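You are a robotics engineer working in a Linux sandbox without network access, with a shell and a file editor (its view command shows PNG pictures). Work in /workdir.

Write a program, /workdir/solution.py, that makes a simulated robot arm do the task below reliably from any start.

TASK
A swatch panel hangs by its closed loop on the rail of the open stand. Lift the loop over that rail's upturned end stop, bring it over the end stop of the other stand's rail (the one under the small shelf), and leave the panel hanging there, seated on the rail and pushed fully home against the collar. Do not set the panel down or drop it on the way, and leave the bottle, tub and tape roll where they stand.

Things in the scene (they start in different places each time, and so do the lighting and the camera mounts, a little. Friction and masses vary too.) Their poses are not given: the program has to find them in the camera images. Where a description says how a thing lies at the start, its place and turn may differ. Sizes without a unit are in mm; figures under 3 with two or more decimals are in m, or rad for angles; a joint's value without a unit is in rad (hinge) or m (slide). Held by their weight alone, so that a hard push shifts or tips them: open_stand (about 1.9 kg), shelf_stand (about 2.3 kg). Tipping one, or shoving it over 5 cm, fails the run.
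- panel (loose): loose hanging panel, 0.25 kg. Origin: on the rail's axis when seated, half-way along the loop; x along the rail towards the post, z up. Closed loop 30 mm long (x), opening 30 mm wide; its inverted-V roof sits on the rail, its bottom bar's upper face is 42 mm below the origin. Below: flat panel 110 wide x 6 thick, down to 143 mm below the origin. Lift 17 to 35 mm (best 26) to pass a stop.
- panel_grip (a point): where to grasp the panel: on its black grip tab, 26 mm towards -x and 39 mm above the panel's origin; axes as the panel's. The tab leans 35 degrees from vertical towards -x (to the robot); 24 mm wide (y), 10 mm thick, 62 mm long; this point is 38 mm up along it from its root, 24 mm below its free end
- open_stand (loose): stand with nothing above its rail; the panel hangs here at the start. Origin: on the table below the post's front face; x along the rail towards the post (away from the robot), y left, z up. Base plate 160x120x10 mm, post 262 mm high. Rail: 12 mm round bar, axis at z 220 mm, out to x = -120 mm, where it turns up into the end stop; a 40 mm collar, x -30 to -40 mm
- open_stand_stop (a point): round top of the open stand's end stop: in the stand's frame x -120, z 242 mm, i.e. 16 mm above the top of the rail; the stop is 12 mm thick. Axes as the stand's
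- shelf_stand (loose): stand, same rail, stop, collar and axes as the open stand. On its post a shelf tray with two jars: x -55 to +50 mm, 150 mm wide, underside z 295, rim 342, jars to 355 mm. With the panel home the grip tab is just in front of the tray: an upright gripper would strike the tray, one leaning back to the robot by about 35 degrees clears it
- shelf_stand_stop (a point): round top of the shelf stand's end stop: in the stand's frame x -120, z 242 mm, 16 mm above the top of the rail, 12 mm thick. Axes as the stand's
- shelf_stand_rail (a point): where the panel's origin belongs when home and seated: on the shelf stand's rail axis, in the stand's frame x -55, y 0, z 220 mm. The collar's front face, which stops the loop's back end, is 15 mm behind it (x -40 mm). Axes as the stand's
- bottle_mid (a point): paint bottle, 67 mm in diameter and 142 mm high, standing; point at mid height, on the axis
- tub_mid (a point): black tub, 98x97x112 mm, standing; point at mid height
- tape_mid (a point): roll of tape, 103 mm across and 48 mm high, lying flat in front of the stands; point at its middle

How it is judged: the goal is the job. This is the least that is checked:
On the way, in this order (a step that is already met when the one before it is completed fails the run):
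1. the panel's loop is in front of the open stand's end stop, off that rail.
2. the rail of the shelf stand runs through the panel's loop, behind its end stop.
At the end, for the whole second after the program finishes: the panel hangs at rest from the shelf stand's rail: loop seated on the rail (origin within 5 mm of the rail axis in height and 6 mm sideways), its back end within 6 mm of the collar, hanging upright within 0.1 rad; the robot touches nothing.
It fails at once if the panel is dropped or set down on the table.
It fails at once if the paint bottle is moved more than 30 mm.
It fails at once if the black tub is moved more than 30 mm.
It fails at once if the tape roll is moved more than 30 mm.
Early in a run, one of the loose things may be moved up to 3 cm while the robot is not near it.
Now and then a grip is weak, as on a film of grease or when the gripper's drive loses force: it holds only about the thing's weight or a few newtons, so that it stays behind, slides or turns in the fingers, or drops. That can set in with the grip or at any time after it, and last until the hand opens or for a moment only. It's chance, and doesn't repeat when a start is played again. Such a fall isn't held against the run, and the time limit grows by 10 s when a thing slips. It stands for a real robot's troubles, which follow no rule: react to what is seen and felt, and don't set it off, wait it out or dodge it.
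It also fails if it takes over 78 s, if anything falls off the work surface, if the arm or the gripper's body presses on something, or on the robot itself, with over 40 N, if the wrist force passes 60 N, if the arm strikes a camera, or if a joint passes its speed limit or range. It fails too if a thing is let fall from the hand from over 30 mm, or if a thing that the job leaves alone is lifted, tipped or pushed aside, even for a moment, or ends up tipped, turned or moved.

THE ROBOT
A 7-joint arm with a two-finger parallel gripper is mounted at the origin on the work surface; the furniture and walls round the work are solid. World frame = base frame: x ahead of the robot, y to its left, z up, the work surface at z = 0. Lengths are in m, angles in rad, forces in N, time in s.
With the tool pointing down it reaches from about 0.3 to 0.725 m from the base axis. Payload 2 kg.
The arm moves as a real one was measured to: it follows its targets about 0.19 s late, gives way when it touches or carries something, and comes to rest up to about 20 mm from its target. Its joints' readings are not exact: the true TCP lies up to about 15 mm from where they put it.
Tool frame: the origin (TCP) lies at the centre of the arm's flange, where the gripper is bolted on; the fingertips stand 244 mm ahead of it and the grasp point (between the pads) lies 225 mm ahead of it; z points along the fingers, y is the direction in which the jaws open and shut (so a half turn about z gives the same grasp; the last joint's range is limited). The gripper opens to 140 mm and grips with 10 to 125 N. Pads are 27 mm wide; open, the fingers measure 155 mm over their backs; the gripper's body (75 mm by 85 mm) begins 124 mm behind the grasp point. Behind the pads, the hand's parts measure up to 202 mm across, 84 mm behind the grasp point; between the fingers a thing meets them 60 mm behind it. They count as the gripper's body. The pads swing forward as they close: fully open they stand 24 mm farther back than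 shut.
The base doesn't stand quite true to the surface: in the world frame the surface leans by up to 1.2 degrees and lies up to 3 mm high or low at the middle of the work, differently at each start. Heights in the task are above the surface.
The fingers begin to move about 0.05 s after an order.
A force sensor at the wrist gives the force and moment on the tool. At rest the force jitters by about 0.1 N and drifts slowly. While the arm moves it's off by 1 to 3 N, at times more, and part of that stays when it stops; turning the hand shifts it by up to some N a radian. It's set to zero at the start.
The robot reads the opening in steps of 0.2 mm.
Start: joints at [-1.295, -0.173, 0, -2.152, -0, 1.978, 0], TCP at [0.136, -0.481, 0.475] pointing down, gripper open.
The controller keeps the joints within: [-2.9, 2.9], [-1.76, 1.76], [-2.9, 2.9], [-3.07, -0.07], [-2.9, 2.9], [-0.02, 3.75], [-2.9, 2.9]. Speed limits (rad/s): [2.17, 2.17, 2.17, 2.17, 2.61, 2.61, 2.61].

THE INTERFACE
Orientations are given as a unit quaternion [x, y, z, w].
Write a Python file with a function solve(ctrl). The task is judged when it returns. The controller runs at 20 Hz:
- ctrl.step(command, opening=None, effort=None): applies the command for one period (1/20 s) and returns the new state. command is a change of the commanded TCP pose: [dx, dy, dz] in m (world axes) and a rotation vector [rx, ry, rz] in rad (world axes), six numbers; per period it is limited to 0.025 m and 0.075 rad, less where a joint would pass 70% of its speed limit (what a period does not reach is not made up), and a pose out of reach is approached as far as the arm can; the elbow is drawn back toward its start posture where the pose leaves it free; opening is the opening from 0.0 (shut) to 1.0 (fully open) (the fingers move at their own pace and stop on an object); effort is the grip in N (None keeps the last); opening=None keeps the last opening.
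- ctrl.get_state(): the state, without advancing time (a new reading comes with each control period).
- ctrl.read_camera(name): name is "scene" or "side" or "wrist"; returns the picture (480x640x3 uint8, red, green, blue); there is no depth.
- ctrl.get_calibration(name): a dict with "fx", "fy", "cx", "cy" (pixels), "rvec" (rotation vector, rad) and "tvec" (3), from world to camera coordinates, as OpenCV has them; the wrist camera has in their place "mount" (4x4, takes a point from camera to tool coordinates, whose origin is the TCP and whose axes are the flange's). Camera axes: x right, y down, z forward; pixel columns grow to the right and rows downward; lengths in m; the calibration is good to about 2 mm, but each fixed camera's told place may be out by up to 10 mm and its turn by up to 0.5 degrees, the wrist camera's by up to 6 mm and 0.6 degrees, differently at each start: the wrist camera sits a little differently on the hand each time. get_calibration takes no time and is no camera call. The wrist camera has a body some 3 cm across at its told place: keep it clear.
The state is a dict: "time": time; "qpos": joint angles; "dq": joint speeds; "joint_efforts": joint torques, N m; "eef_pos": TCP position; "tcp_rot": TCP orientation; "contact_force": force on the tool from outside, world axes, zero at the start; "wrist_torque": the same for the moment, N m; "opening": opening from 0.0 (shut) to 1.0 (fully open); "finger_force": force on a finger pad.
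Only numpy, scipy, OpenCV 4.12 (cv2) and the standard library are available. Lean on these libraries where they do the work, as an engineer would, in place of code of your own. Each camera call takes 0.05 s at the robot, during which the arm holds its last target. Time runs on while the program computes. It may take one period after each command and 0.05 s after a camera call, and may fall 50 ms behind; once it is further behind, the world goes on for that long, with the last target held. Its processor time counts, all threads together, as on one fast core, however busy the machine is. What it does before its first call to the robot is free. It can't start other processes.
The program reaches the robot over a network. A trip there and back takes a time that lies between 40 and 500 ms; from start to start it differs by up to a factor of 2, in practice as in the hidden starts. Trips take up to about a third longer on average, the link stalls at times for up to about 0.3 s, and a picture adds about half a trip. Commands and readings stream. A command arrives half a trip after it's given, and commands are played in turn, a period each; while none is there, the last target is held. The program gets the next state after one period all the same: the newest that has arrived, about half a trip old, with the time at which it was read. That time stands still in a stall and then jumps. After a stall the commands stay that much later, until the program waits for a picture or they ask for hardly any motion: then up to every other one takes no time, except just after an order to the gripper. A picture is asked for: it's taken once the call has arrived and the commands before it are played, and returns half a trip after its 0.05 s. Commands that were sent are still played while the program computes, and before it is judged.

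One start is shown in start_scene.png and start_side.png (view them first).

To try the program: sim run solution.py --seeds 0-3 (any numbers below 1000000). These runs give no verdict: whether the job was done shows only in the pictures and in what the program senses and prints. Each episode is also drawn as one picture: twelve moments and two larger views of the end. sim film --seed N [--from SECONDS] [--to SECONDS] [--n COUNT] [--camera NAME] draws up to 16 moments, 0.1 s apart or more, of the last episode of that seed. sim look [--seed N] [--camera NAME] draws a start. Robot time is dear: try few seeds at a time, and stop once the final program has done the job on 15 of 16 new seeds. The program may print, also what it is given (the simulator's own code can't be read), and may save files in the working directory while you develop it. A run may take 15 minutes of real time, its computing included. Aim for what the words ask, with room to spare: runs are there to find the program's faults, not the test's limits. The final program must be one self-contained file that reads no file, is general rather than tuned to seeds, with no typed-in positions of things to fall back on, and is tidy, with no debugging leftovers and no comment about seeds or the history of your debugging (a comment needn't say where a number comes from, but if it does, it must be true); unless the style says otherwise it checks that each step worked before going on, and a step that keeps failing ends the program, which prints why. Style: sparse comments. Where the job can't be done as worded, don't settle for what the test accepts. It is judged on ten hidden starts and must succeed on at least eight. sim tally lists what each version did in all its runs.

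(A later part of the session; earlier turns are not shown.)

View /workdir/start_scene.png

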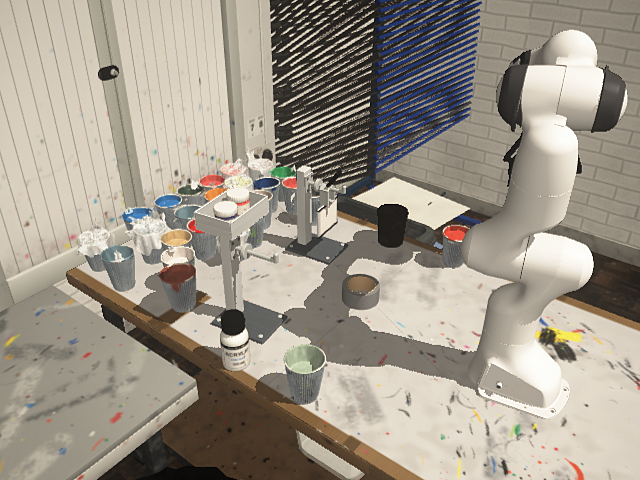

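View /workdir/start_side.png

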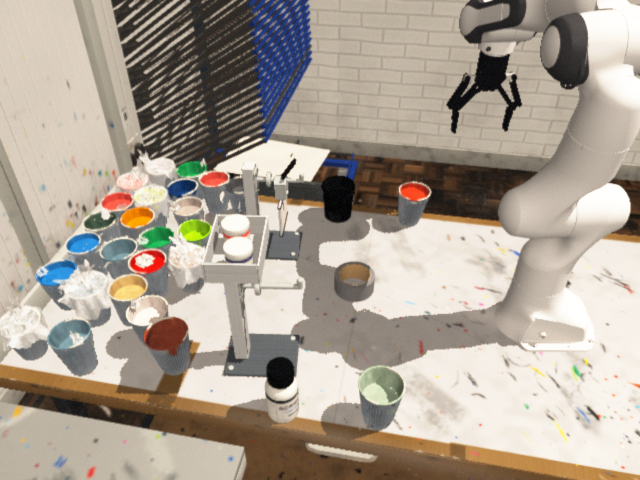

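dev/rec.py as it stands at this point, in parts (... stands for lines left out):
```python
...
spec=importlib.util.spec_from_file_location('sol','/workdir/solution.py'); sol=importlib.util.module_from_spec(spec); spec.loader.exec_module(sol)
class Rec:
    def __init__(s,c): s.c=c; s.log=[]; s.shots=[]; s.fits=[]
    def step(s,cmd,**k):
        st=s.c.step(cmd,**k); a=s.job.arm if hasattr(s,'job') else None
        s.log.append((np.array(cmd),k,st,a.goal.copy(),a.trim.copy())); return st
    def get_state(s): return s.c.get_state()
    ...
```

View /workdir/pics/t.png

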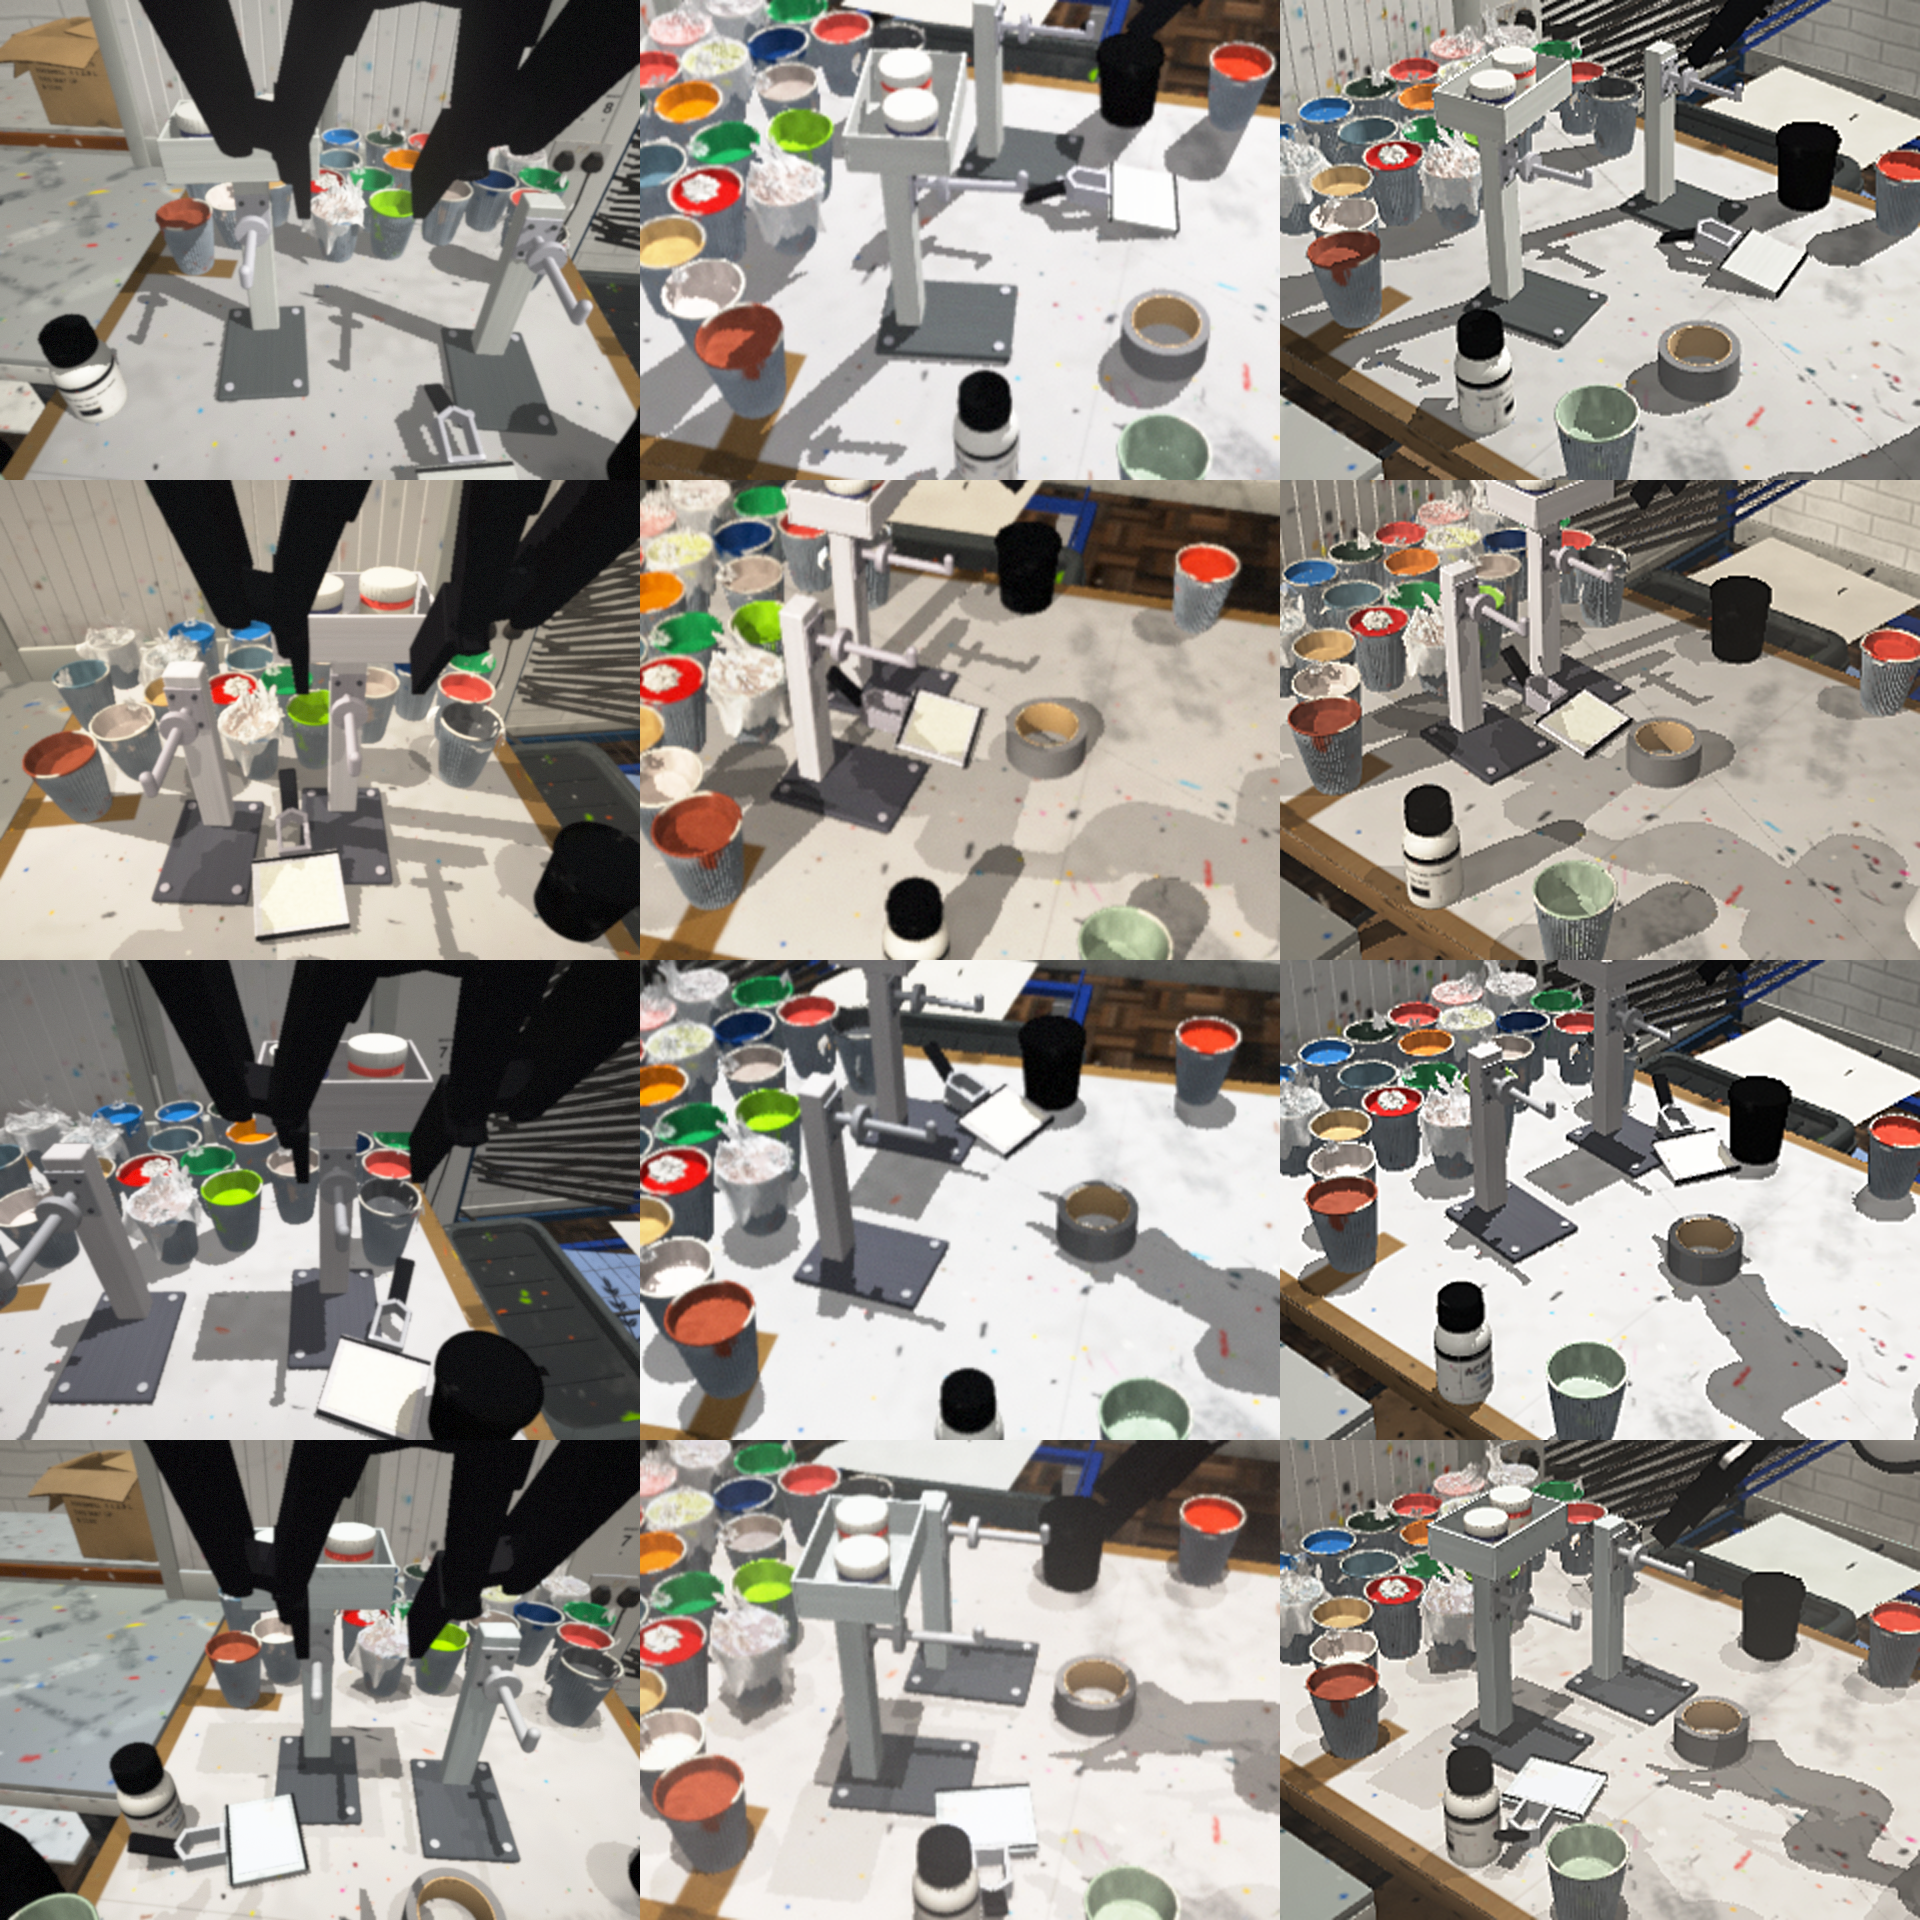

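```bash
cd /workdir; python3 - <<'E'
s=open('solution.py').read()
a=s.index('class Arm:')
s=s[:a]+'''class Arm:
    """Moves a point just ahead of the fingers, making up for the arm's softness and friction."""

    TIP = shift(z=270)
    LINKS = [frame(rotvec=np.radians(twist) * X) @ shift(a, 0, d) for a, d, twist in (
        (0, 333, 0), (0, 0, -90), (0, 316, 90), (82.5, 0, 90), (-82.5, 384, -90), (0, 0, 90), (88, 0, 90))]
    JOINT_STIFFNESS = np.diag([41, 33, 40, 27, 39, 23, 10])
    TCP_STIFFNESS = np.diag(np.repeat([390, 14], 3))
    FRICTION = np.array([0.95, 0.78, 0.85, 0.87, 0.9, 0.6, 0.48])
    BIAS = np.array([-0.66, -0.68, 0.35, 0.73, 0.12, 0, 0])
    TRIM_GAIN = np.repeat([1.5, 0.8], 3)
    TRIM_LIMIT = np.repeat([0.02, 0.05], 3)

    def __init__(self, ctrl):
        self.ctrl = ctrl
        self.state = ctrl.get_state()
        self.goal = self.target = self.sent = self.tcp
        self.trim = np.zeros(6)
        self.sense = np.zeros(7)
        self.load = 0.0
        self.forces = [self.state['contact_force']]
        self.fresh = True
        self.holding = self.weak = False

    @property
    def tcp(self):
        return frame(self.state['eef_pos'], Rotation.from_quat(self.state['tcp_rot']).as_rotvec())

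    @property
    def gap(self):
        return self.state['opening'] * 140

    def force(self, n=3):
        return np.mean(self.forces[-n:], 0)

    def error(self, goal):
        return between(self.tcp @ self.TIP, goal @ self.TIP)

    def give(self, target):
        """How far the arm will fall short of a target through joint friction and the load it carries."""
        T, axes = np.eye(4), []
        for link, q in zip(self.LINKS, self.state['qpos']):
            T = T @ link @ frame(rotvec=q * Z)
            axes.append((T[:3, 2], T[:3, 3]))
        axis, origin = np.array(axes).transpose(1, 0, 2)
        tcp = self.tcp
        J = np.c_[np.cross(axis, tcp[:3, 3] - origin), axis].T
        drift = self.state['dq'] * PERIOD
        turn = drift + np.linalg.pinv(J) @ (between(self.target, target) - J @ drift)
        self.sense, self.target = np.clip(self.sense + turn / 0.0015, -1, 1), target
        weight = J.T @ np.r_[self.load * Z, np.cross(0.33 * tcp[:3, 2], self.load * Z)]
        stiffness = self.JOINT_STIFFNESS + J.T @ self.TCP_STIFFNESS @ J
        return J @ np.linalg.solve(stiffness, self.FRICTION * self.sense + self.BIAS + weight)

    def tick(self, error=None, opening=None):
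        if error is not None and self.fresh:
            self.trim = np.clip(self.trim + error * self.TRIM_GAIN * PERIOD, -self.TRIM_LIMIT, self.TRIM_LIMIT)
        target = nudge(self.goal @ self.TIP, self.trim) @ inv(self.TIP)
        command = nudge(target, self.give(target))
        before = self.state['time']
        self.state = self.ctrl.step(between(self.sent, command), opening, FULL_EFFORT if self.weak else EFFORT)
        self.sent = command
        self.fresh = self.state['time'] > before
        if self.fresh:
            self.forces.append(self.state['contact_force'])
        if self.holding:
            self.weak |= self.state['finger_force'] < 0.7 * EFFORT
            if self.gap < 8:
                self.holding = False
                raise Dropped

    def wait(self, seconds):
        for _ in range(round(seconds / PERIOD)):
            self.tick()

    def rest(self):
        self.wait(0.35)
        for _ in range(20):
            before = self.tcp
            self.tick()
            if self.fresh and norm(self.error(before)[:3]) < 0.4 * MM:
                break

    def jaws(self, opening):
        self.holding = self.weak = False
        self.tick(opening=opening)
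        self.wait(0.3)
        for _ in range(20):
            before = self.gap
            self.tick()
            if self.fresh and abs(self.gap - before) < 0.3 and (self.gap < 30) == (opening == 0):
                return True
        return False

    @staticmethod
    def steps(leg, speed):
        length = norm(leg[:3])
        return int(max(1.5 * length / speed, 2 * norm(leg[3:]), 2.5 * length ** 0.5) / PERIOD) + 1

    def sweep(self, *goals, speed=0.35):
        """Pass through poses in free space, rounding the corners."""
        tips = [T @ self.TIP for T in (self.goal, *goals)]
        legs = np.array([between(a, b) for a, b in zip(tips, tips[1:])])
        steps = np.array([max(self.steps(leg, speed), 8) for leg in legs])
        ends = np.cumsum(steps - 6) + 6
        for k in range(1, ends[-1] + 1):
            self.goal = nudge(tips[0], ease((k - ends) / steps + 1) @ legs) @ inv(self.TIP)
            self.tick()
        self.goal = goals[-1]

    def move(self, goal, speed=0.25, guard=np.inf, firm=False):
        """Go straight to a pose, correcting only across the path so that lag cannot cause an overshoot.

        Stops and returns False if the force changes by more than guard or, with firm, the grip weakens.
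        """
        start = self.goal @ self.TIP
        leg = between(start, goal @ self.TIP)
        length, heading = norm(leg[:3]), np.r_[unit(leg[:3]), ZERO]
        steps, free = self.steps(leg, speed), self.force(6)
        for k in range(1, steps + 7):
            self.goal = nudge(start, ease(k / steps) * leg) @ inv(self.TIP)
            error = None
            if length > 0.006:
                done = np.clip(between(start, self.tcp @ self.TIP) @ heading / length, 0, 1)
                error = self.error(nudge(start, done * leg) @ inv(self.TIP))
                error -= heading * (error @ heading)
            self.tick(error)
            if norm(self.force() - free) > guard or (firm and self.weak):
                self.relax()
                return False
        return True

    def settle(self, tolerance=(4, 2, 2)):
        """Trim until the tip stays within tolerance (mm, world axes) of its goal."""
        calm = 0
        for _ in range(40):
            error = self.error(self.goal)
            calm = calm + self.fresh if (np.abs(error[:3]) < np.array(tolerance) * MM).all() else 0
            if calm >= 3:
                break
            self.tick(error)

    def touch(self, direction, force, reach, steer):
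        """Creep until something pushes back with the given force; False if nothing does within reach (mm)."""
        free, heading = self.force(6), np.r_[direction, ZERO]
        for _ in range(2 * reach):
            self.goal = nudge(self.goal, 0.5 * MM * heading)
            error = self.error(self.goal)
            self.tick(error - heading * (error @ heading) if steer else None)
            if (free - self.force(2)) @ direction > force:
                self.relax()
                return True
        return False

    def relax(self):
        """Take the present pose as the goal and stop leaning on anything."""
        self.goal = self.target = self.tcp
        self.trim, self.sense = np.zeros(6), np.zeros(7)


def on_rail(stand, x, lift=0):
    return stand @ shift(x, 0, RAIL_Z + lift)


class Job:
    def __init__(self, ctrl):
        self.ctrl = ctrl
        self.arm = Arm(ctrl)
        self.calib = ctrl.get_calibration('wrist')
        self.mount = np.array(self.calib['mount'])
        self.stands = {}
        self.host = OPEN  # the stand whose rail runs through the loop, if any
        self.panel = None
        self.held = inv(GRASP)  # the panel's pose in the tool frame
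        self.last_view = None

    def say(self, *words):
        print('%5.1f s:' % self.arm.state['time'], *words)

    def picture(self):
        image = self.ctrl.read_camera('wrist')
        self.arm.state = self.ctrl.get_state()
        return image

    def view(self, image=None, **kw):
        image = self.picture() if image is None else image
        self.last_view = View(image, self.calib, self.arm.tcp @ self.mount, **kw)
        return self.last_view

    def require(self, find, complaint):
        self.arm.rest()
        if not any(find(self.view()) for _ in range(3)):
            raise Failure(complaint)

    def place(self, shape=None):
        """The panel's x, y, lift and turn against a stand's rail."""
        return offset(on_rail(self.stands[shape or self.host], 0), self.panel)

    def align_camera(self, image):
        """Correct the camera's told mount from where it sees the fingertips."""
        view, tcp = self.view(image, hide_hand=False), self.arm.tcp
        guess = view.best(FINGERTIPS, grid(tcp, x=(12, 1.5), y=(12, 1.5), z=(12, 2)), stride=1)
        tips, agree = view.fit(FINGERTIPS, guess, spread(10, 0.01, 0.5), prior=tcp)
        self.say('tips', offset(tcp, tips).round(1), round(agree, 2))  # DEV
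        if agree > 0.6:
            self.mount = inv(tips) @ tcp @ self.mount
        return agree > 0.6

    def find_stands(self, view):
        """Search the work area for two stands; the one that carries the panel is the open one."""
        blocks = [grid(frame([0.67, lane, 0]), x=(176, 8), y=(80, 8)) @ frame(rotvec=yaw * Z)
                  for lane in np.arange(-0.32, 0.33, 0.16) for yaw in np.arange(-0.4, 0.41, 0.1)]
        scores = np.concatenate([view.score(OPEN, block, blur=3) for block in blocks])
        poses = np.concatenate(blocks)
        first = poses[scores.argmax()]
        second = poses[np.where(norm(poses[:, :2, 3] - first[:2, 3], axis=1) > 0.11, scores, -1).argmax()]
        self.stands[SHELF], self.stands[OPEN] = sorted((first, second), key=lambda T: view.score(
            PANEL, grid(on_rail(T, -76), x=(40, 4), y=(16, 4), z=(16, 4))).max())
        return self.find_hanging(view) and self.find_stand(view.behind(PANEL, self.panel), SHELF)

    def find_stand(self, view, shape):
        T = view.best(shape, grid(self.stands[shape], x=(40, 5), y=(40, 5), yaw=(9, 3)), blur=2.5)
        T = view.best(shape, grid(T, x=(18, 3), y=(9, 3), z=(16, 4), yaw=(2, 2)))
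        T, agree = view.fit(shape, T, spread(20, 1.5, 5))
        self.say('stand', shape is SHELF, offset(np.eye(4), T).round(1), round(agree, 2))  # DEV
        if agree > 0.55:
            self.stands[shape] = T
        return agree > 0.55

    def find_hanging(self, view):
        T = view.best(PANEL, grid(on_rail(self.stands[self.host], -80, 4), x=(64, 4), y=(40, 4), z=(16, 4)), blur=2)
        T = view.best(PANEL, grid(T, x=(9, 3), y=(4, 2), z=(9, 3), roll=(4, 4), yaw=(8, 4)))
        T, agree = view.fit(PANEL, T, spread(20, 3, 5))
        if agree < 0.6 or not self.find_stand(view.behind(PANEL, T), self.host):
            self.say('panel?', offset(self.stands[self.host], T).round(1), round(agree, 2))  # DEV
            return False
        self.panel = T
        self.say('panel', self.place().round(1), round(agree, 2))  # DEV
        _, y, lift = self.place()[:3]
        return abs(y) < 12 and -10 < lift < 22

    def recheck_shelf(self, view):
        """Follow the shelf stand if it was moved; its height and tilt were seen better from in front."""
        known = self.stands[SHELF]
        if not self.find_stand(view.behind(PANEL, self.panel), SHELF):
            return False
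        x, y, _, _, _, yaw = offset(known, self.stands[SHELF])
        moved = np.hypot(x, y) > 8 or abs(yaw) > 2
        self.stands[SHELF] = known @ shift(x, y) @ frame(rotvec=np.radians(yaw) * Z) if moved else known
        return True

    def find_held(self, view):
        tcp = self.arm.tcp
        T, agree = view.fit(PANEL, tcp @ self.held, spread(5, 2, 2))
        if agree < 0.75:
            poses = grid(tcp @ inv(GRASP) @ TAB, x=(30, 3), z=(45, 3), pitch=(30, 3)) @ inv(TAB)
            T, agree = view.fit(PANEL, view.best(PANEL, poses), spread(10, 5, 5))
        self.agree = agree  # DEV
        if agree < 0.55:
            return False
        moved = offset(tcp @ self.held, T)
        self.arm.weak |= self.arm.holding and (norm(moved[:3]) > 4 or norm(moved[3:]) > 2.5)
        self.panel, self.held = T, inv(tcp) @ T
        return True

    def observe(self, shape):
        """Measure the panel between the fingers and the stand behind it in one picture."""
        for _ in range(3):
            if self.find_held(self.view()):
                break
            self.arm.wait(0.25)
        else:
            raise (Retry if self.host else Failure)('cannot see the panel between the fingers')
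        view, known = self.last_view.behind(PANEL, self.panel), self.stands[shape]
        guess = view.best(shape, grid(known, x=(10, 2), y=(10, 2)), stride=1)
        T, agree = view.fit(shape, guess, spread(3, 0.3, 0.4), prior=known)
        if agree < 0.6:
            guess = view.best(shape, grid(known, x=(36, 3), y=(36, 3), yaw=(4, 2)), stride=1)
            T, agree = view.fit(shape, guess, spread(3, 0.3, 2))
        if agree > 0.6:
            self.stands[shape] = T
        self.say('rel', self.place(shape).round(1), 'held', offset(inv(GRASP), self.held).round(1), 'stand d',  # DEV
                 offset(on_rail(known, -80), on_rail(T, -80)).round(1), round(self.agree, 2), round(agree, 2), self.arm.force().round(1), round(self.arm.gap, 1), round(self.arm.state['finger_force']))  # DEV
        return self.place(shape)

    def hand_for(self, shape, x, lift):
        """Hand pose that puts the panel's origin over a rail; a panel that has slipped is left tilted."""
        pitch = np.radians(offset(inv(GRASP), self.held)[4]) if self.arm.weak else 0
        tilt = frame(rotvec=np.clip(pitch, -0.25, 0.25) * Y)
        return on_rail(self.stands[shape], x, lift) @ tilt @ inv(self.held)

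    def detour(self, start, goal):
        """Waypoints from one stand to the other that stay in front of both end stops."""
        gain = ((goal - start) @ Arm.TIP)[0, 3]
        return frame(gain * X) @ start if gain < 0 else frame(-gain * X) @ goal, goal

    def survey(self):
        arm, aligned = self.arm, False
        for y in (0, -0.1, 0.1):
            arm.sweep(frame([0.30, y, 0.58], -np.radians(33) * Y) @ HAND_DOWN, speed=0.5)
            arm.rest()
            image = self.picture()
            aligned = aligned or self.align_camera(image)
            if self.find_stands(self.view(image)):
                break
        else:
            raise Failure('cannot find both stands and the panel')
        arm.tick(opening=JAWS_APART)
        arm.sweep(self.hand_for(SHELF, -175, 45))
        self.require(lambda view: self.find_stand(view, SHELF), 'cannot find the shelf stand from close by')
        arm.sweep(*self.detour(arm.goal, self.hand_for(OPEN, -180, 55)))
        self.require(self.find_hanging, 'cannot find the panel on the open stand')

    def check_grip(self):
        if self.arm.weak:
            raise Retry('the grip is weak')

    def grasp(self):
        arm = self.arm
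        arm.move(self.panel @ GRASP @ shift(z=-50))
        self.require(self.find_hanging, 'lost sight of the hanging panel')
        if not arm.move(self.panel @ GRASP, 0.08, guard=4):
            raise Retry('the fingers met something on the way to the tab')
        for _ in range(3):
            arm.settle((2.5, 1.5, 2.5))
            self.held = inv(arm.tcp) @ self.panel
            self.observe(self.host)
            if (np.abs(offset(inv(GRASP), self.held)[:3]) < [4, 2.5, 4]).all():
                break
            arm.move(self.panel @ GRASP)
        else:
            raise Retry('cannot centre the fingers on the tab')
        if not arm.jaws(0) or not 17 < arm.gap < 28:
            raise Retry('the fingers did not close on the tab')
        self.held = inv(arm.tcp) @ self.panel
        self.observe(self.host)
        arm.holding = True
        arm.tick()
        self.check_grip()
        arm.load = WEIGHT

    def line_up(self, shape, x):
        """Hold the loop at passing height, centred on the rail."""
        for _ in range(5):
            goal = self.hand_for(shape, x, PASS_LIFT)
            if norm(offset(goal, self.arm.goal)) > 0.1:
                self.arm.move(goal, 0.15)
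            self.arm.settle((5, 2.5, 2.5))
            _, y, lift = self.observe(shape)[:3]
            if self.host:
                self.check_grip()
            if abs(y) < 4 and abs(lift - PASS_LIFT) < 4:
                return
        raise (Retry if self.host else Failure)('cannot line the loop up with the rail')

    def take_off(self):
        arm = self.arm
        if not arm.move(self.hand_for(OPEN, CLEAR_X, PASS_LIFT), 0.08, guard=3.5, firm=True):
            arm.move(self.hand_for(OPEN, -88, PASS_LIFT), 0.12)
            self.observe(OPEN)
            self.check_grip()
            raise Retry('the loop caught on the end stop')
        for _ in range(30):
            self.panel = arm.tcp @ self.held
            if self.place()[0] < -145:
                self.host = None
                return
            arm.tick(arm.error(arm.goal))
        raise Retry('the loop did not clear the end stop')

    def carry(self, shelf_seen):
        """Cross over with the panel's lower edge above the things on the table."""
        arm = self.arm
        raised = self.hand_for(OPEN, CLEAR_X - 4, CARRY_LIFT)
        if not shelf_seen:
            aside = self.hand_for(SHELF, -180, CARRY_LIFT)
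            aside[0, 3] = min(aside[0, 3], raised[0, 3])
            aside[1, 3] += np.clip(raised[1, 3] - aside[1, 3], -0.14, 0.14)
            arm.sweep(raised, *self.detour(raised, aside))
            self.require(lambda view: self.find_held(view) and self.recheck_shelf(view), 'cannot find the shelf stand')
            raised = aside
        arm.sweep(raised, *self.detour(raised, self.hand_for(SHELF, CLEAR_X - 4, CARRY_LIFT)),
                  self.hand_for(SHELF, CLEAR_X, PASS_LIFT))
        arm.wait(0.3)

    def thread(self, x):
        for _ in range(3):
            self.line_up(SHELF, x)
            if self.arm.move(self.hand_for(SHELF, -93, PASS_LIFT), 0.07, guard=3):
                self.host = SHELF
                self.panel = self.arm.tcp @ self.held
                return
            self.say('the loop caught on the end stop')
        raise (Retry if self.host else Failure)('the loop keeps catching on the end stop')

    def push_home(self):
        arm = self.arm
        if self.arm.weak or self.place()[0] < -72:
            arm.move(self.hand_for(SHELF, -85 if arm.weak else -70, 8), 0.08)
            arm.settle()
            self.observe(SHELF)
            self.check_grip()
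        arm.move(self.hand_for(SHELF, max(self.place()[0], -67), 4))
        for _ in range(3):
            touched = arm.touch(self.stands[SHELF][:3, 0], 1.5, 24, steer=True)
            x = self.observe(SHELF)[0]
            self.check_grip()
            if touched and x > HOME_X - 5:
                return
        raise Retry('the loop did not reach the collar')

    def release(self):
        """Seat the loop on its rail if it is held, let go and draw back."""
        arm = self.arm
        if arm.holding:
            x, _, lift = self.place()[:3]
            if lift > 7:
                arm.move(self.hand_for(self.host, np.clip(x, -92, -62), 5), 0.08)
            if lift > 1.5:
                arm.wait(0.2)
                arm.touch(-Z, 1.4, 16, steer=False)
        arm.relax()
        arm.load = 0.0
        arm.wait(0.2)
        if not arm.jaws(JAWS_APART):
            raise Failure('the fingers do not open')
        arm.move(arm.goal @ shift(z=-55), 0.12)

    def is_home(self):
        x, y, lift, roll, pitch, _ = self.place()
        # The fit errs along the line of sight, so the known seated height corrects x.
        gap = HOME_X - x - 1.2 * lift
        self.say('gap to the collar %.1f mm, sideways %.1f mm, height %.1f mm' % (gap, y, lift))
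        return gap < 4 and abs(y) < 4 and abs(lift) < 5 and max(abs(roll), abs(pitch)) < 4

    def attempt(self):
        try:
            self.grasp()
            x = self.place()[0]
            if self.host is OPEN:
                self.line_up(OPEN, x)
                shelf_seen = self.recheck_shelf(self.last_view)
                self.take_off()
                self.carry(shelf_seen)
                self.thread(CLEAR_X)
            elif x < -100:
                self.thread(x)
            self.push_home()
        except Retry as trouble:
            self.say(trouble)
        self.release()

    def run(self):
        self.survey()
        for _ in range(5):
            try:
                self.attempt()
            except Dropped:
                self.say('the panel left the fingers')
                self.panel = self.arm.tcp @ self.held
                self.host = min((OPEN, SHELF), key=lambda shape: abs(self.place(shape)[1]))
                self.release()
            self.require(self.find_hanging, 'the panel is on neither rail; it has fallen')
            if self.host is SHELF and self.is_home():
                self.say('the panel hangs at home')
                return
        raise Failure('the panel is not home after five tries')


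def solve(ctrl):
    try:
        Job(ctrl).run()
    except Failure as failure:
        print('Stopped:', failure)
'''
def rep(a,b):
    global s
    assert s.count(a)>=1,a
    s=s.replace(a,b)
rep("JAW_GAP = 54 / 140\nEFFORT = 90\n","JAWS_APART = 54 / 140\nEFFORT, FULL_EFFORT = 80, 125\n")
rep('''def unit(v):''','''def between(A, B):
    """The nudge that takes A to B."""
    return np.r_[B[:3, 3] - A[:3, 3], rotvec(B @ inv(A))]


def ease(u):
    u = np.clip(u, 0, 1)
    return u * u * (3 - 2 * u)


def unit(v):''')
open('dev/src.py','w').write(s)
r=open('dev/rec.py').read().replace('/workdir/solution.py','/workdir/dev/src.py').replace("def step(s,cmd,**k):\n        st=s.c.step(cmd,**k)","def step(s,cmd,opening=None,effort=None):\n        k=dict(opening=opening,effort=effort); st=s.c.step(cmd,**k)")
open('dev/rec.py','w').write(r)
E
cat > dev/build.sh <<'E'
grep -v '# DEV$' /workdir/dev/src.py > /workdir/solution.py
E
sh dev/build.sh; sim run dev/rec.py --seeds 10-13 | grep -v -e 'stand [TF]' -e drawn;  python3 dev/plot.py - 9 30
```

View /workdir/pics/t2.png

```text
seed 10: ran (29.52 s, 1.07 s of it while the program computed)
  peaks (forces smoothed over 0.04 s; joint_speed as a share of its limit): {'wrist_N': 3.37, 'joint_speed': 0.43}
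  printed:
      3.5 s: tips [ 2.7  3.   2.1 -0.  -0.  -0.2] 0.89
      3.5 s: panel [-59.8   1.1  -0.3   0.2   0.5  -0. ] 0.91
      8.1 s: panel [-60.5  -0.3  -0.2   0.    0.3  -0.1] 0.96
      9.8 s: panel [-61.8   0.2   1.1  -0.    0.3   0.2] 0.91
     12.2 s: rel [-62.1   0.2   1.1  -0.    0.2   0.4] held [-1.  -0.1 -0.5 -0.2 -0.2 -0. ] stand d [-0.3  0.7 -0.5  0.1  0.  -0. ] 0.95 0.92 [ 0.5 -0.6 -0.1] 54.0 0
     12.7 s: rel [-61.6   0.1   1.1  -0.    0.2   0.3] held [-0.5 -0.  -0.8 -0.1 -0.2 -0.1] stand d [-0.1  0.2  0.   0.  -0.   0. ] 0.93 0.97 [ 0.7 -0.9  0.2] 21.7 78
     13.7 s: rel [-59.1   0.9  27.    0.1  -0.2  -0.3] held [-0.6  0.  -0.9 -0.2 -0.1 -0.2] stand d [ 0.1 -0.1  0.   0.   0.   0. ] 0.91 1.0 [ 0.7 -0.7 -2.1] 21.7 78
     18.6 s: rel [-152.9    7.4   26.2    0.2   -0.1    0.1] held [ 0.1 -0.1 -1.4 -0.2 -0.  -0.3] stand d [-0.7 -8.5  0.5  0.1 -0.  -0.3] 0.95 0.95 [ 0.7 -0.8 -2.5] 21.7 78
     19.5 s: rel [-152.3   -1.6   27.4    0.1   -0.1   -0. ] held [ 0.4 -0.2 -1.6 -0.2  0.1 -0.2] stand d [-0.2  0.3 -1.   0.  -0.  -0.1] 0.94 0.95 [ 0.6 -0.7 -2.3] 21.7 78
     22.4 s: rel [-69.7  -2.3   7.2  -0.1   0.3  -0.2] held [ 1.  -0.2 -2.2 -0.2  0.2 -0.3] stand d [ 1.2  2.3  0.1 -0.  -0.   0.1] 0.94 0.91 [ 0.7 -1.1 -2.3] 21.7 78
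     24.5 s: rel [-54.6  -0.    3.1  -0.1   0.4   0. ] held [ 1.2 -0.2 -2.4 -0.2  0.4 -0.2] stand d [-0.3 -0.5 -0.7  0.1 -0.  -0. ] 0.92 0.9 [-0.8 -1.2 -1.9] 21.7 78
     28.0 s: panel [-56.1   0.1  -0.4  -0.1  -0.1  -0.3] 0.96
     28.0 s: gap to the collar 1.6 mm, sideways 0.1 mm, height -0.4 mm
     28.0 s: the panel hangs at home
    data/run_218386666.pkl
seed 11: ran (27.48 s, 0.82 s of it while the program computed)
  peaks (forces smoothed over 0.04 s; joint_speed as a share of its limit): {'wrist_N': 3.96, 'joint_speed': 0.34}
  printed:
      3.4 s: tips [ 4.1 -3.5  1.8  0.   0.   0.2] 1.0
      3.4 s: panel [-69.8   0.9  -3.    0.3   0.2  -0.2] 0.92
      7.6 s: panel [-72.9   0.3  -0.9   0.   -0.2  -0.3] 0.96
      9.2 s: panel [-72.6   0.2  -0.1  -0.    0.1  -0.1] 0.93
     11.1 s: rel [-73.1   0.2   0.2  -0.   -0.   -0. ] held [-2.4  0.1 -0.6 -0.1 -0.3  0. ] stand d [-0.4 -0.2 -0.7  0.  -0.   0. ] 0.93 0.94 [-0.2  0.1  0.2] 54.0 0
     11.7 s: rel [-72.5   0.3   0.2   0.1   0.1   0.2] held [-2.2  0.3 -1.7  0.1 -0.   0.3] stand d [-0.3  0.4 -0.3  0.  -0.  -0. ] 0.94 0.89 [-0.1  0.2 -0.4] 21.7 78
     12.8 s: rel [-71.6   0.7  27.1   0.3  -0.1  -0.1] held [-2.7  0.3 -1.3  0.1  0.   0.3] stand d [-0.  -0.3 -0.3 -0.1  0.   0.1] 0.92 0.93 [-0.5  0.3 -2.4] 21.7 78
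     17.3 s: rel [-151.8    4.7   25.     0.1   -0.1    0.3] held [-2.3  0.2 -1.7  0.1  0.   0.5] stand d [-1.1 -6.1  0.   0.1  0.  -0.3] 0.94 0.84 [-0.1  0.4 -3.4] 21.7 78
     18.1 s: rel [-152.6   -2.4   26.7   -0.1   -0.3   -0.1] held [-2.3  0.2 -1.7  0.1 -0.   0.5] stand d [-0.3  0.8  0.1  0.1  0.  -0.1] 0.92 0.9 [-0.3  0.2 -2.4] 21.7 78
     20.9 s: rel [-70.8  -1.4   7.9  -0.2   0.4  -0.1] held [-2.2  0.3 -1.8  0.1  0.1  0.4] stand d [ 1.   1.  -0.4  0.  -0.  -0.1] 0.93 0.87 [-0.2  0.  -2.6] 21.7 78
     22.9 s: rel [-55.8  -0.2   3.2   0.1   0.3  -0. ] held [-2.2  0.2 -1.9  0.1  0.1  0.3] stand d [-0.8 -0.  -0.8 -0.1 -0.  -0.1] 0.94 0.87 [-1.4  0.4 -2.2] 21.7 78
     26.1 s: panel [-55.6   0.2   0.2  -0.1   0.1  -0.2] 0.98
     26.1 s: gap to the collar 0.4 mm, sideways 0.2 mm, height 0.2 mm
     26.1 s: the panel hangs at home
    data/run_218398111.pkl
seed 12: ran (27.43 s, 0.89 s of it while the program computed)
  peaks (forces smoothed over 0.04 s; joint_speed as a share of its limit): {'wrist_N': 4.54, 'joint_speed': 0.42}
  printed:
      3.5 s: tips [-2.5 -0.2 -4.4 -0.  -0.  -0. ] 1.0
      3.5 s: panel [-64.6   0.4  -0.7  -0.2  -0.2   0.2] 0.96
      7.8 s: panel [-64.4  -0.   -0.2  -0.   -0.1   0. ] 0.95
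      9.5 s: panel [-63.8   0.1  -0.2  -0.1   0.2  -0. ] 0.96
     11.2 s: rel [-64.2  -0.    0.2  -0.    0.1   0. ] held [-2.5  1.6 -0.1  0.2 -0.   0.1] stand d [-0.   1.2  0.1  0.  -0.   0. ] 0.96 0.96 [ 0.  -0.5  0.1] 54.0 0
     11.8 s: rel [-63.6   0.    0.3  -0.2   0.2   0.4] held [-2.4  0.3 -0.8 -0.   0.1  0.4] stand d [-0.1 -0.4 -0.2  0.  -0.   0. ] 0.96 0.97 [-0.1 -0.2 -0.6] 21.9 78
     12.8 s: rel [-60.6  -0.6  26.2  -0.1  -0.1  -0.1] held [-2.5  0.4 -0.8 -0.1  0.1  0.5] stand d [-1.5 -0.4 -0.7 -0.   0.1  0.1] 0.95 1.0 [-0.1 -0.  -3. ] 21.9 78
     17.9 s: rel [-145.4    0.7   28.9   -0.4   -1.1    0.2] held [-3.5  0.7  0.1 -0.1 -0.1  0.4] stand d [-8.2 -1.  -0.7  0.1  0.3 -0.1] 0.96 0.92 [ 0.1 -0.6 -3.1] 21.9 78
     20.7 s: rel [-70.3   0.8   8.6   0.2   0.5   0.2] held [-2.9  0.3 -0.4  0.1  0.1  0.5] stand d [ 1.  -0.6 -0.7  0.  -0.1 -0. ] 0.99 0.93 [ 0.3 -0.  -3.3] 21.9 78
     22.8 s: rel [-56.4   1.2   2.3   0.1   0.3   0.1] held [-2.6  0.2 -0.8  0.   0.3  0.4] stand d [-0.5  0.4 -0.6  0.   0.  -0. ] 0.99 0.96 [-1.7 -0.5 -3.2] 21.9 78
     25.9 s: panel [-57.3   0.5   0.5  -0.2  -0.5   0.3] 0.98
     25.9 s: gap to the collar 1.6 mm, sideways 0.5 mm, height 0.5 mm
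     25.9 s: the panel hangs at home
    data/run_218384135.pkl
seed 13: ran (27.44 s, 1.11 s of it while the program computed)
  peaks (forces smoothed over 0.04 s; joint_speed as a share of its limit): {'wrist_N': 5.01, 'joint_speed': 0.35}
  printed:
      3.4 s: tips [-0.7 -4.4 -2.2  0.  -0.   0.1] 0.98
      3.4 s: panel [-57.8  -0.1  -1.4  -0.1   0.2  -0.1] 0.9
      7.7 s: panel [-59.9   0.1   0.4   0.   -0.    0.1] 0.92
      9.5 s: panel [-60.4   0.1   0.5   0.   -0.    0. ] 0.92
     11.2 s: rel [-60.5  -0.    0.6   0.1  -0.    0.1] held [-1.2  0.9  0.7  0.1 -0.2  0. ] stand d [ 0.2  0.7  0.3  0.  -0.   0. ] 0.92 0.91 [ 0.2 -0.5 -0.7] 54.0 0
     11.7 s: rel [-59.7   0.2   0.5   0.1   0.1   0.5] held [-0.9  0.4 -0.1  0.2 -0.   0.4] stand d [-0.1 -0.1 -0.2  0.   0.  -0. ] 0.85 0.95 [-0.4 -1.1 -0.6] 21.7 78
     12.7 s: rel [-56.6   1.7  25.4   0.1  -0.3   0.3] held [-1.3  0.3 -0.   0.3 -0.   0.5] stand d [-1.1 -0.2 -0.4 -0.   0.   0. ] 0.86 1.0 [-0.  -0.6 -3.6] 21.7 78
     17.9 s: rel [-153.3   -0.6   28.2   -0.3   -0.4   -0.3] held [-2.   0.6  0.6  0.1 -0.2  0.3] stand d [ 0.5  0.7 -0.1  0.  -0.  -0. ] 0.89 0.9 [-0.2 -0.5 -3.7] 21.7 78
     21.0 s: rel [-67.9   0.2   7.    0.2   0.6   0. ] held [-0.4  0.3 -0.7  0.1  0.2  0.3] stand d [ 1.  -1.4 -0.6 -0.1 -0.  -0. ] 0.79 0.92 [-0.  -1.  -3.9] 21.7 78
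     23.7 s: rel [-55.4   2.7   1.2   0.2   0.4   0.3] held [-1.   0.3 -0.5  0.2  0.3  0.3] stand d [ 0.1  0.5 -0.5  0.   0.  -0.1] 0.82 0.94 [-1.5 -0.4 -3.9] 21.7 78
     25.9 s: panel [-60.    0.8   2.7  -0.   -1.    0.1] 0.85
     25.9 s: gap to the collar 1.8 mm, sideways 0.8 mm, height 2.7 mm
     25.9 s: the panel hangs at home
    data/run_218387602.pkl
4 run
```

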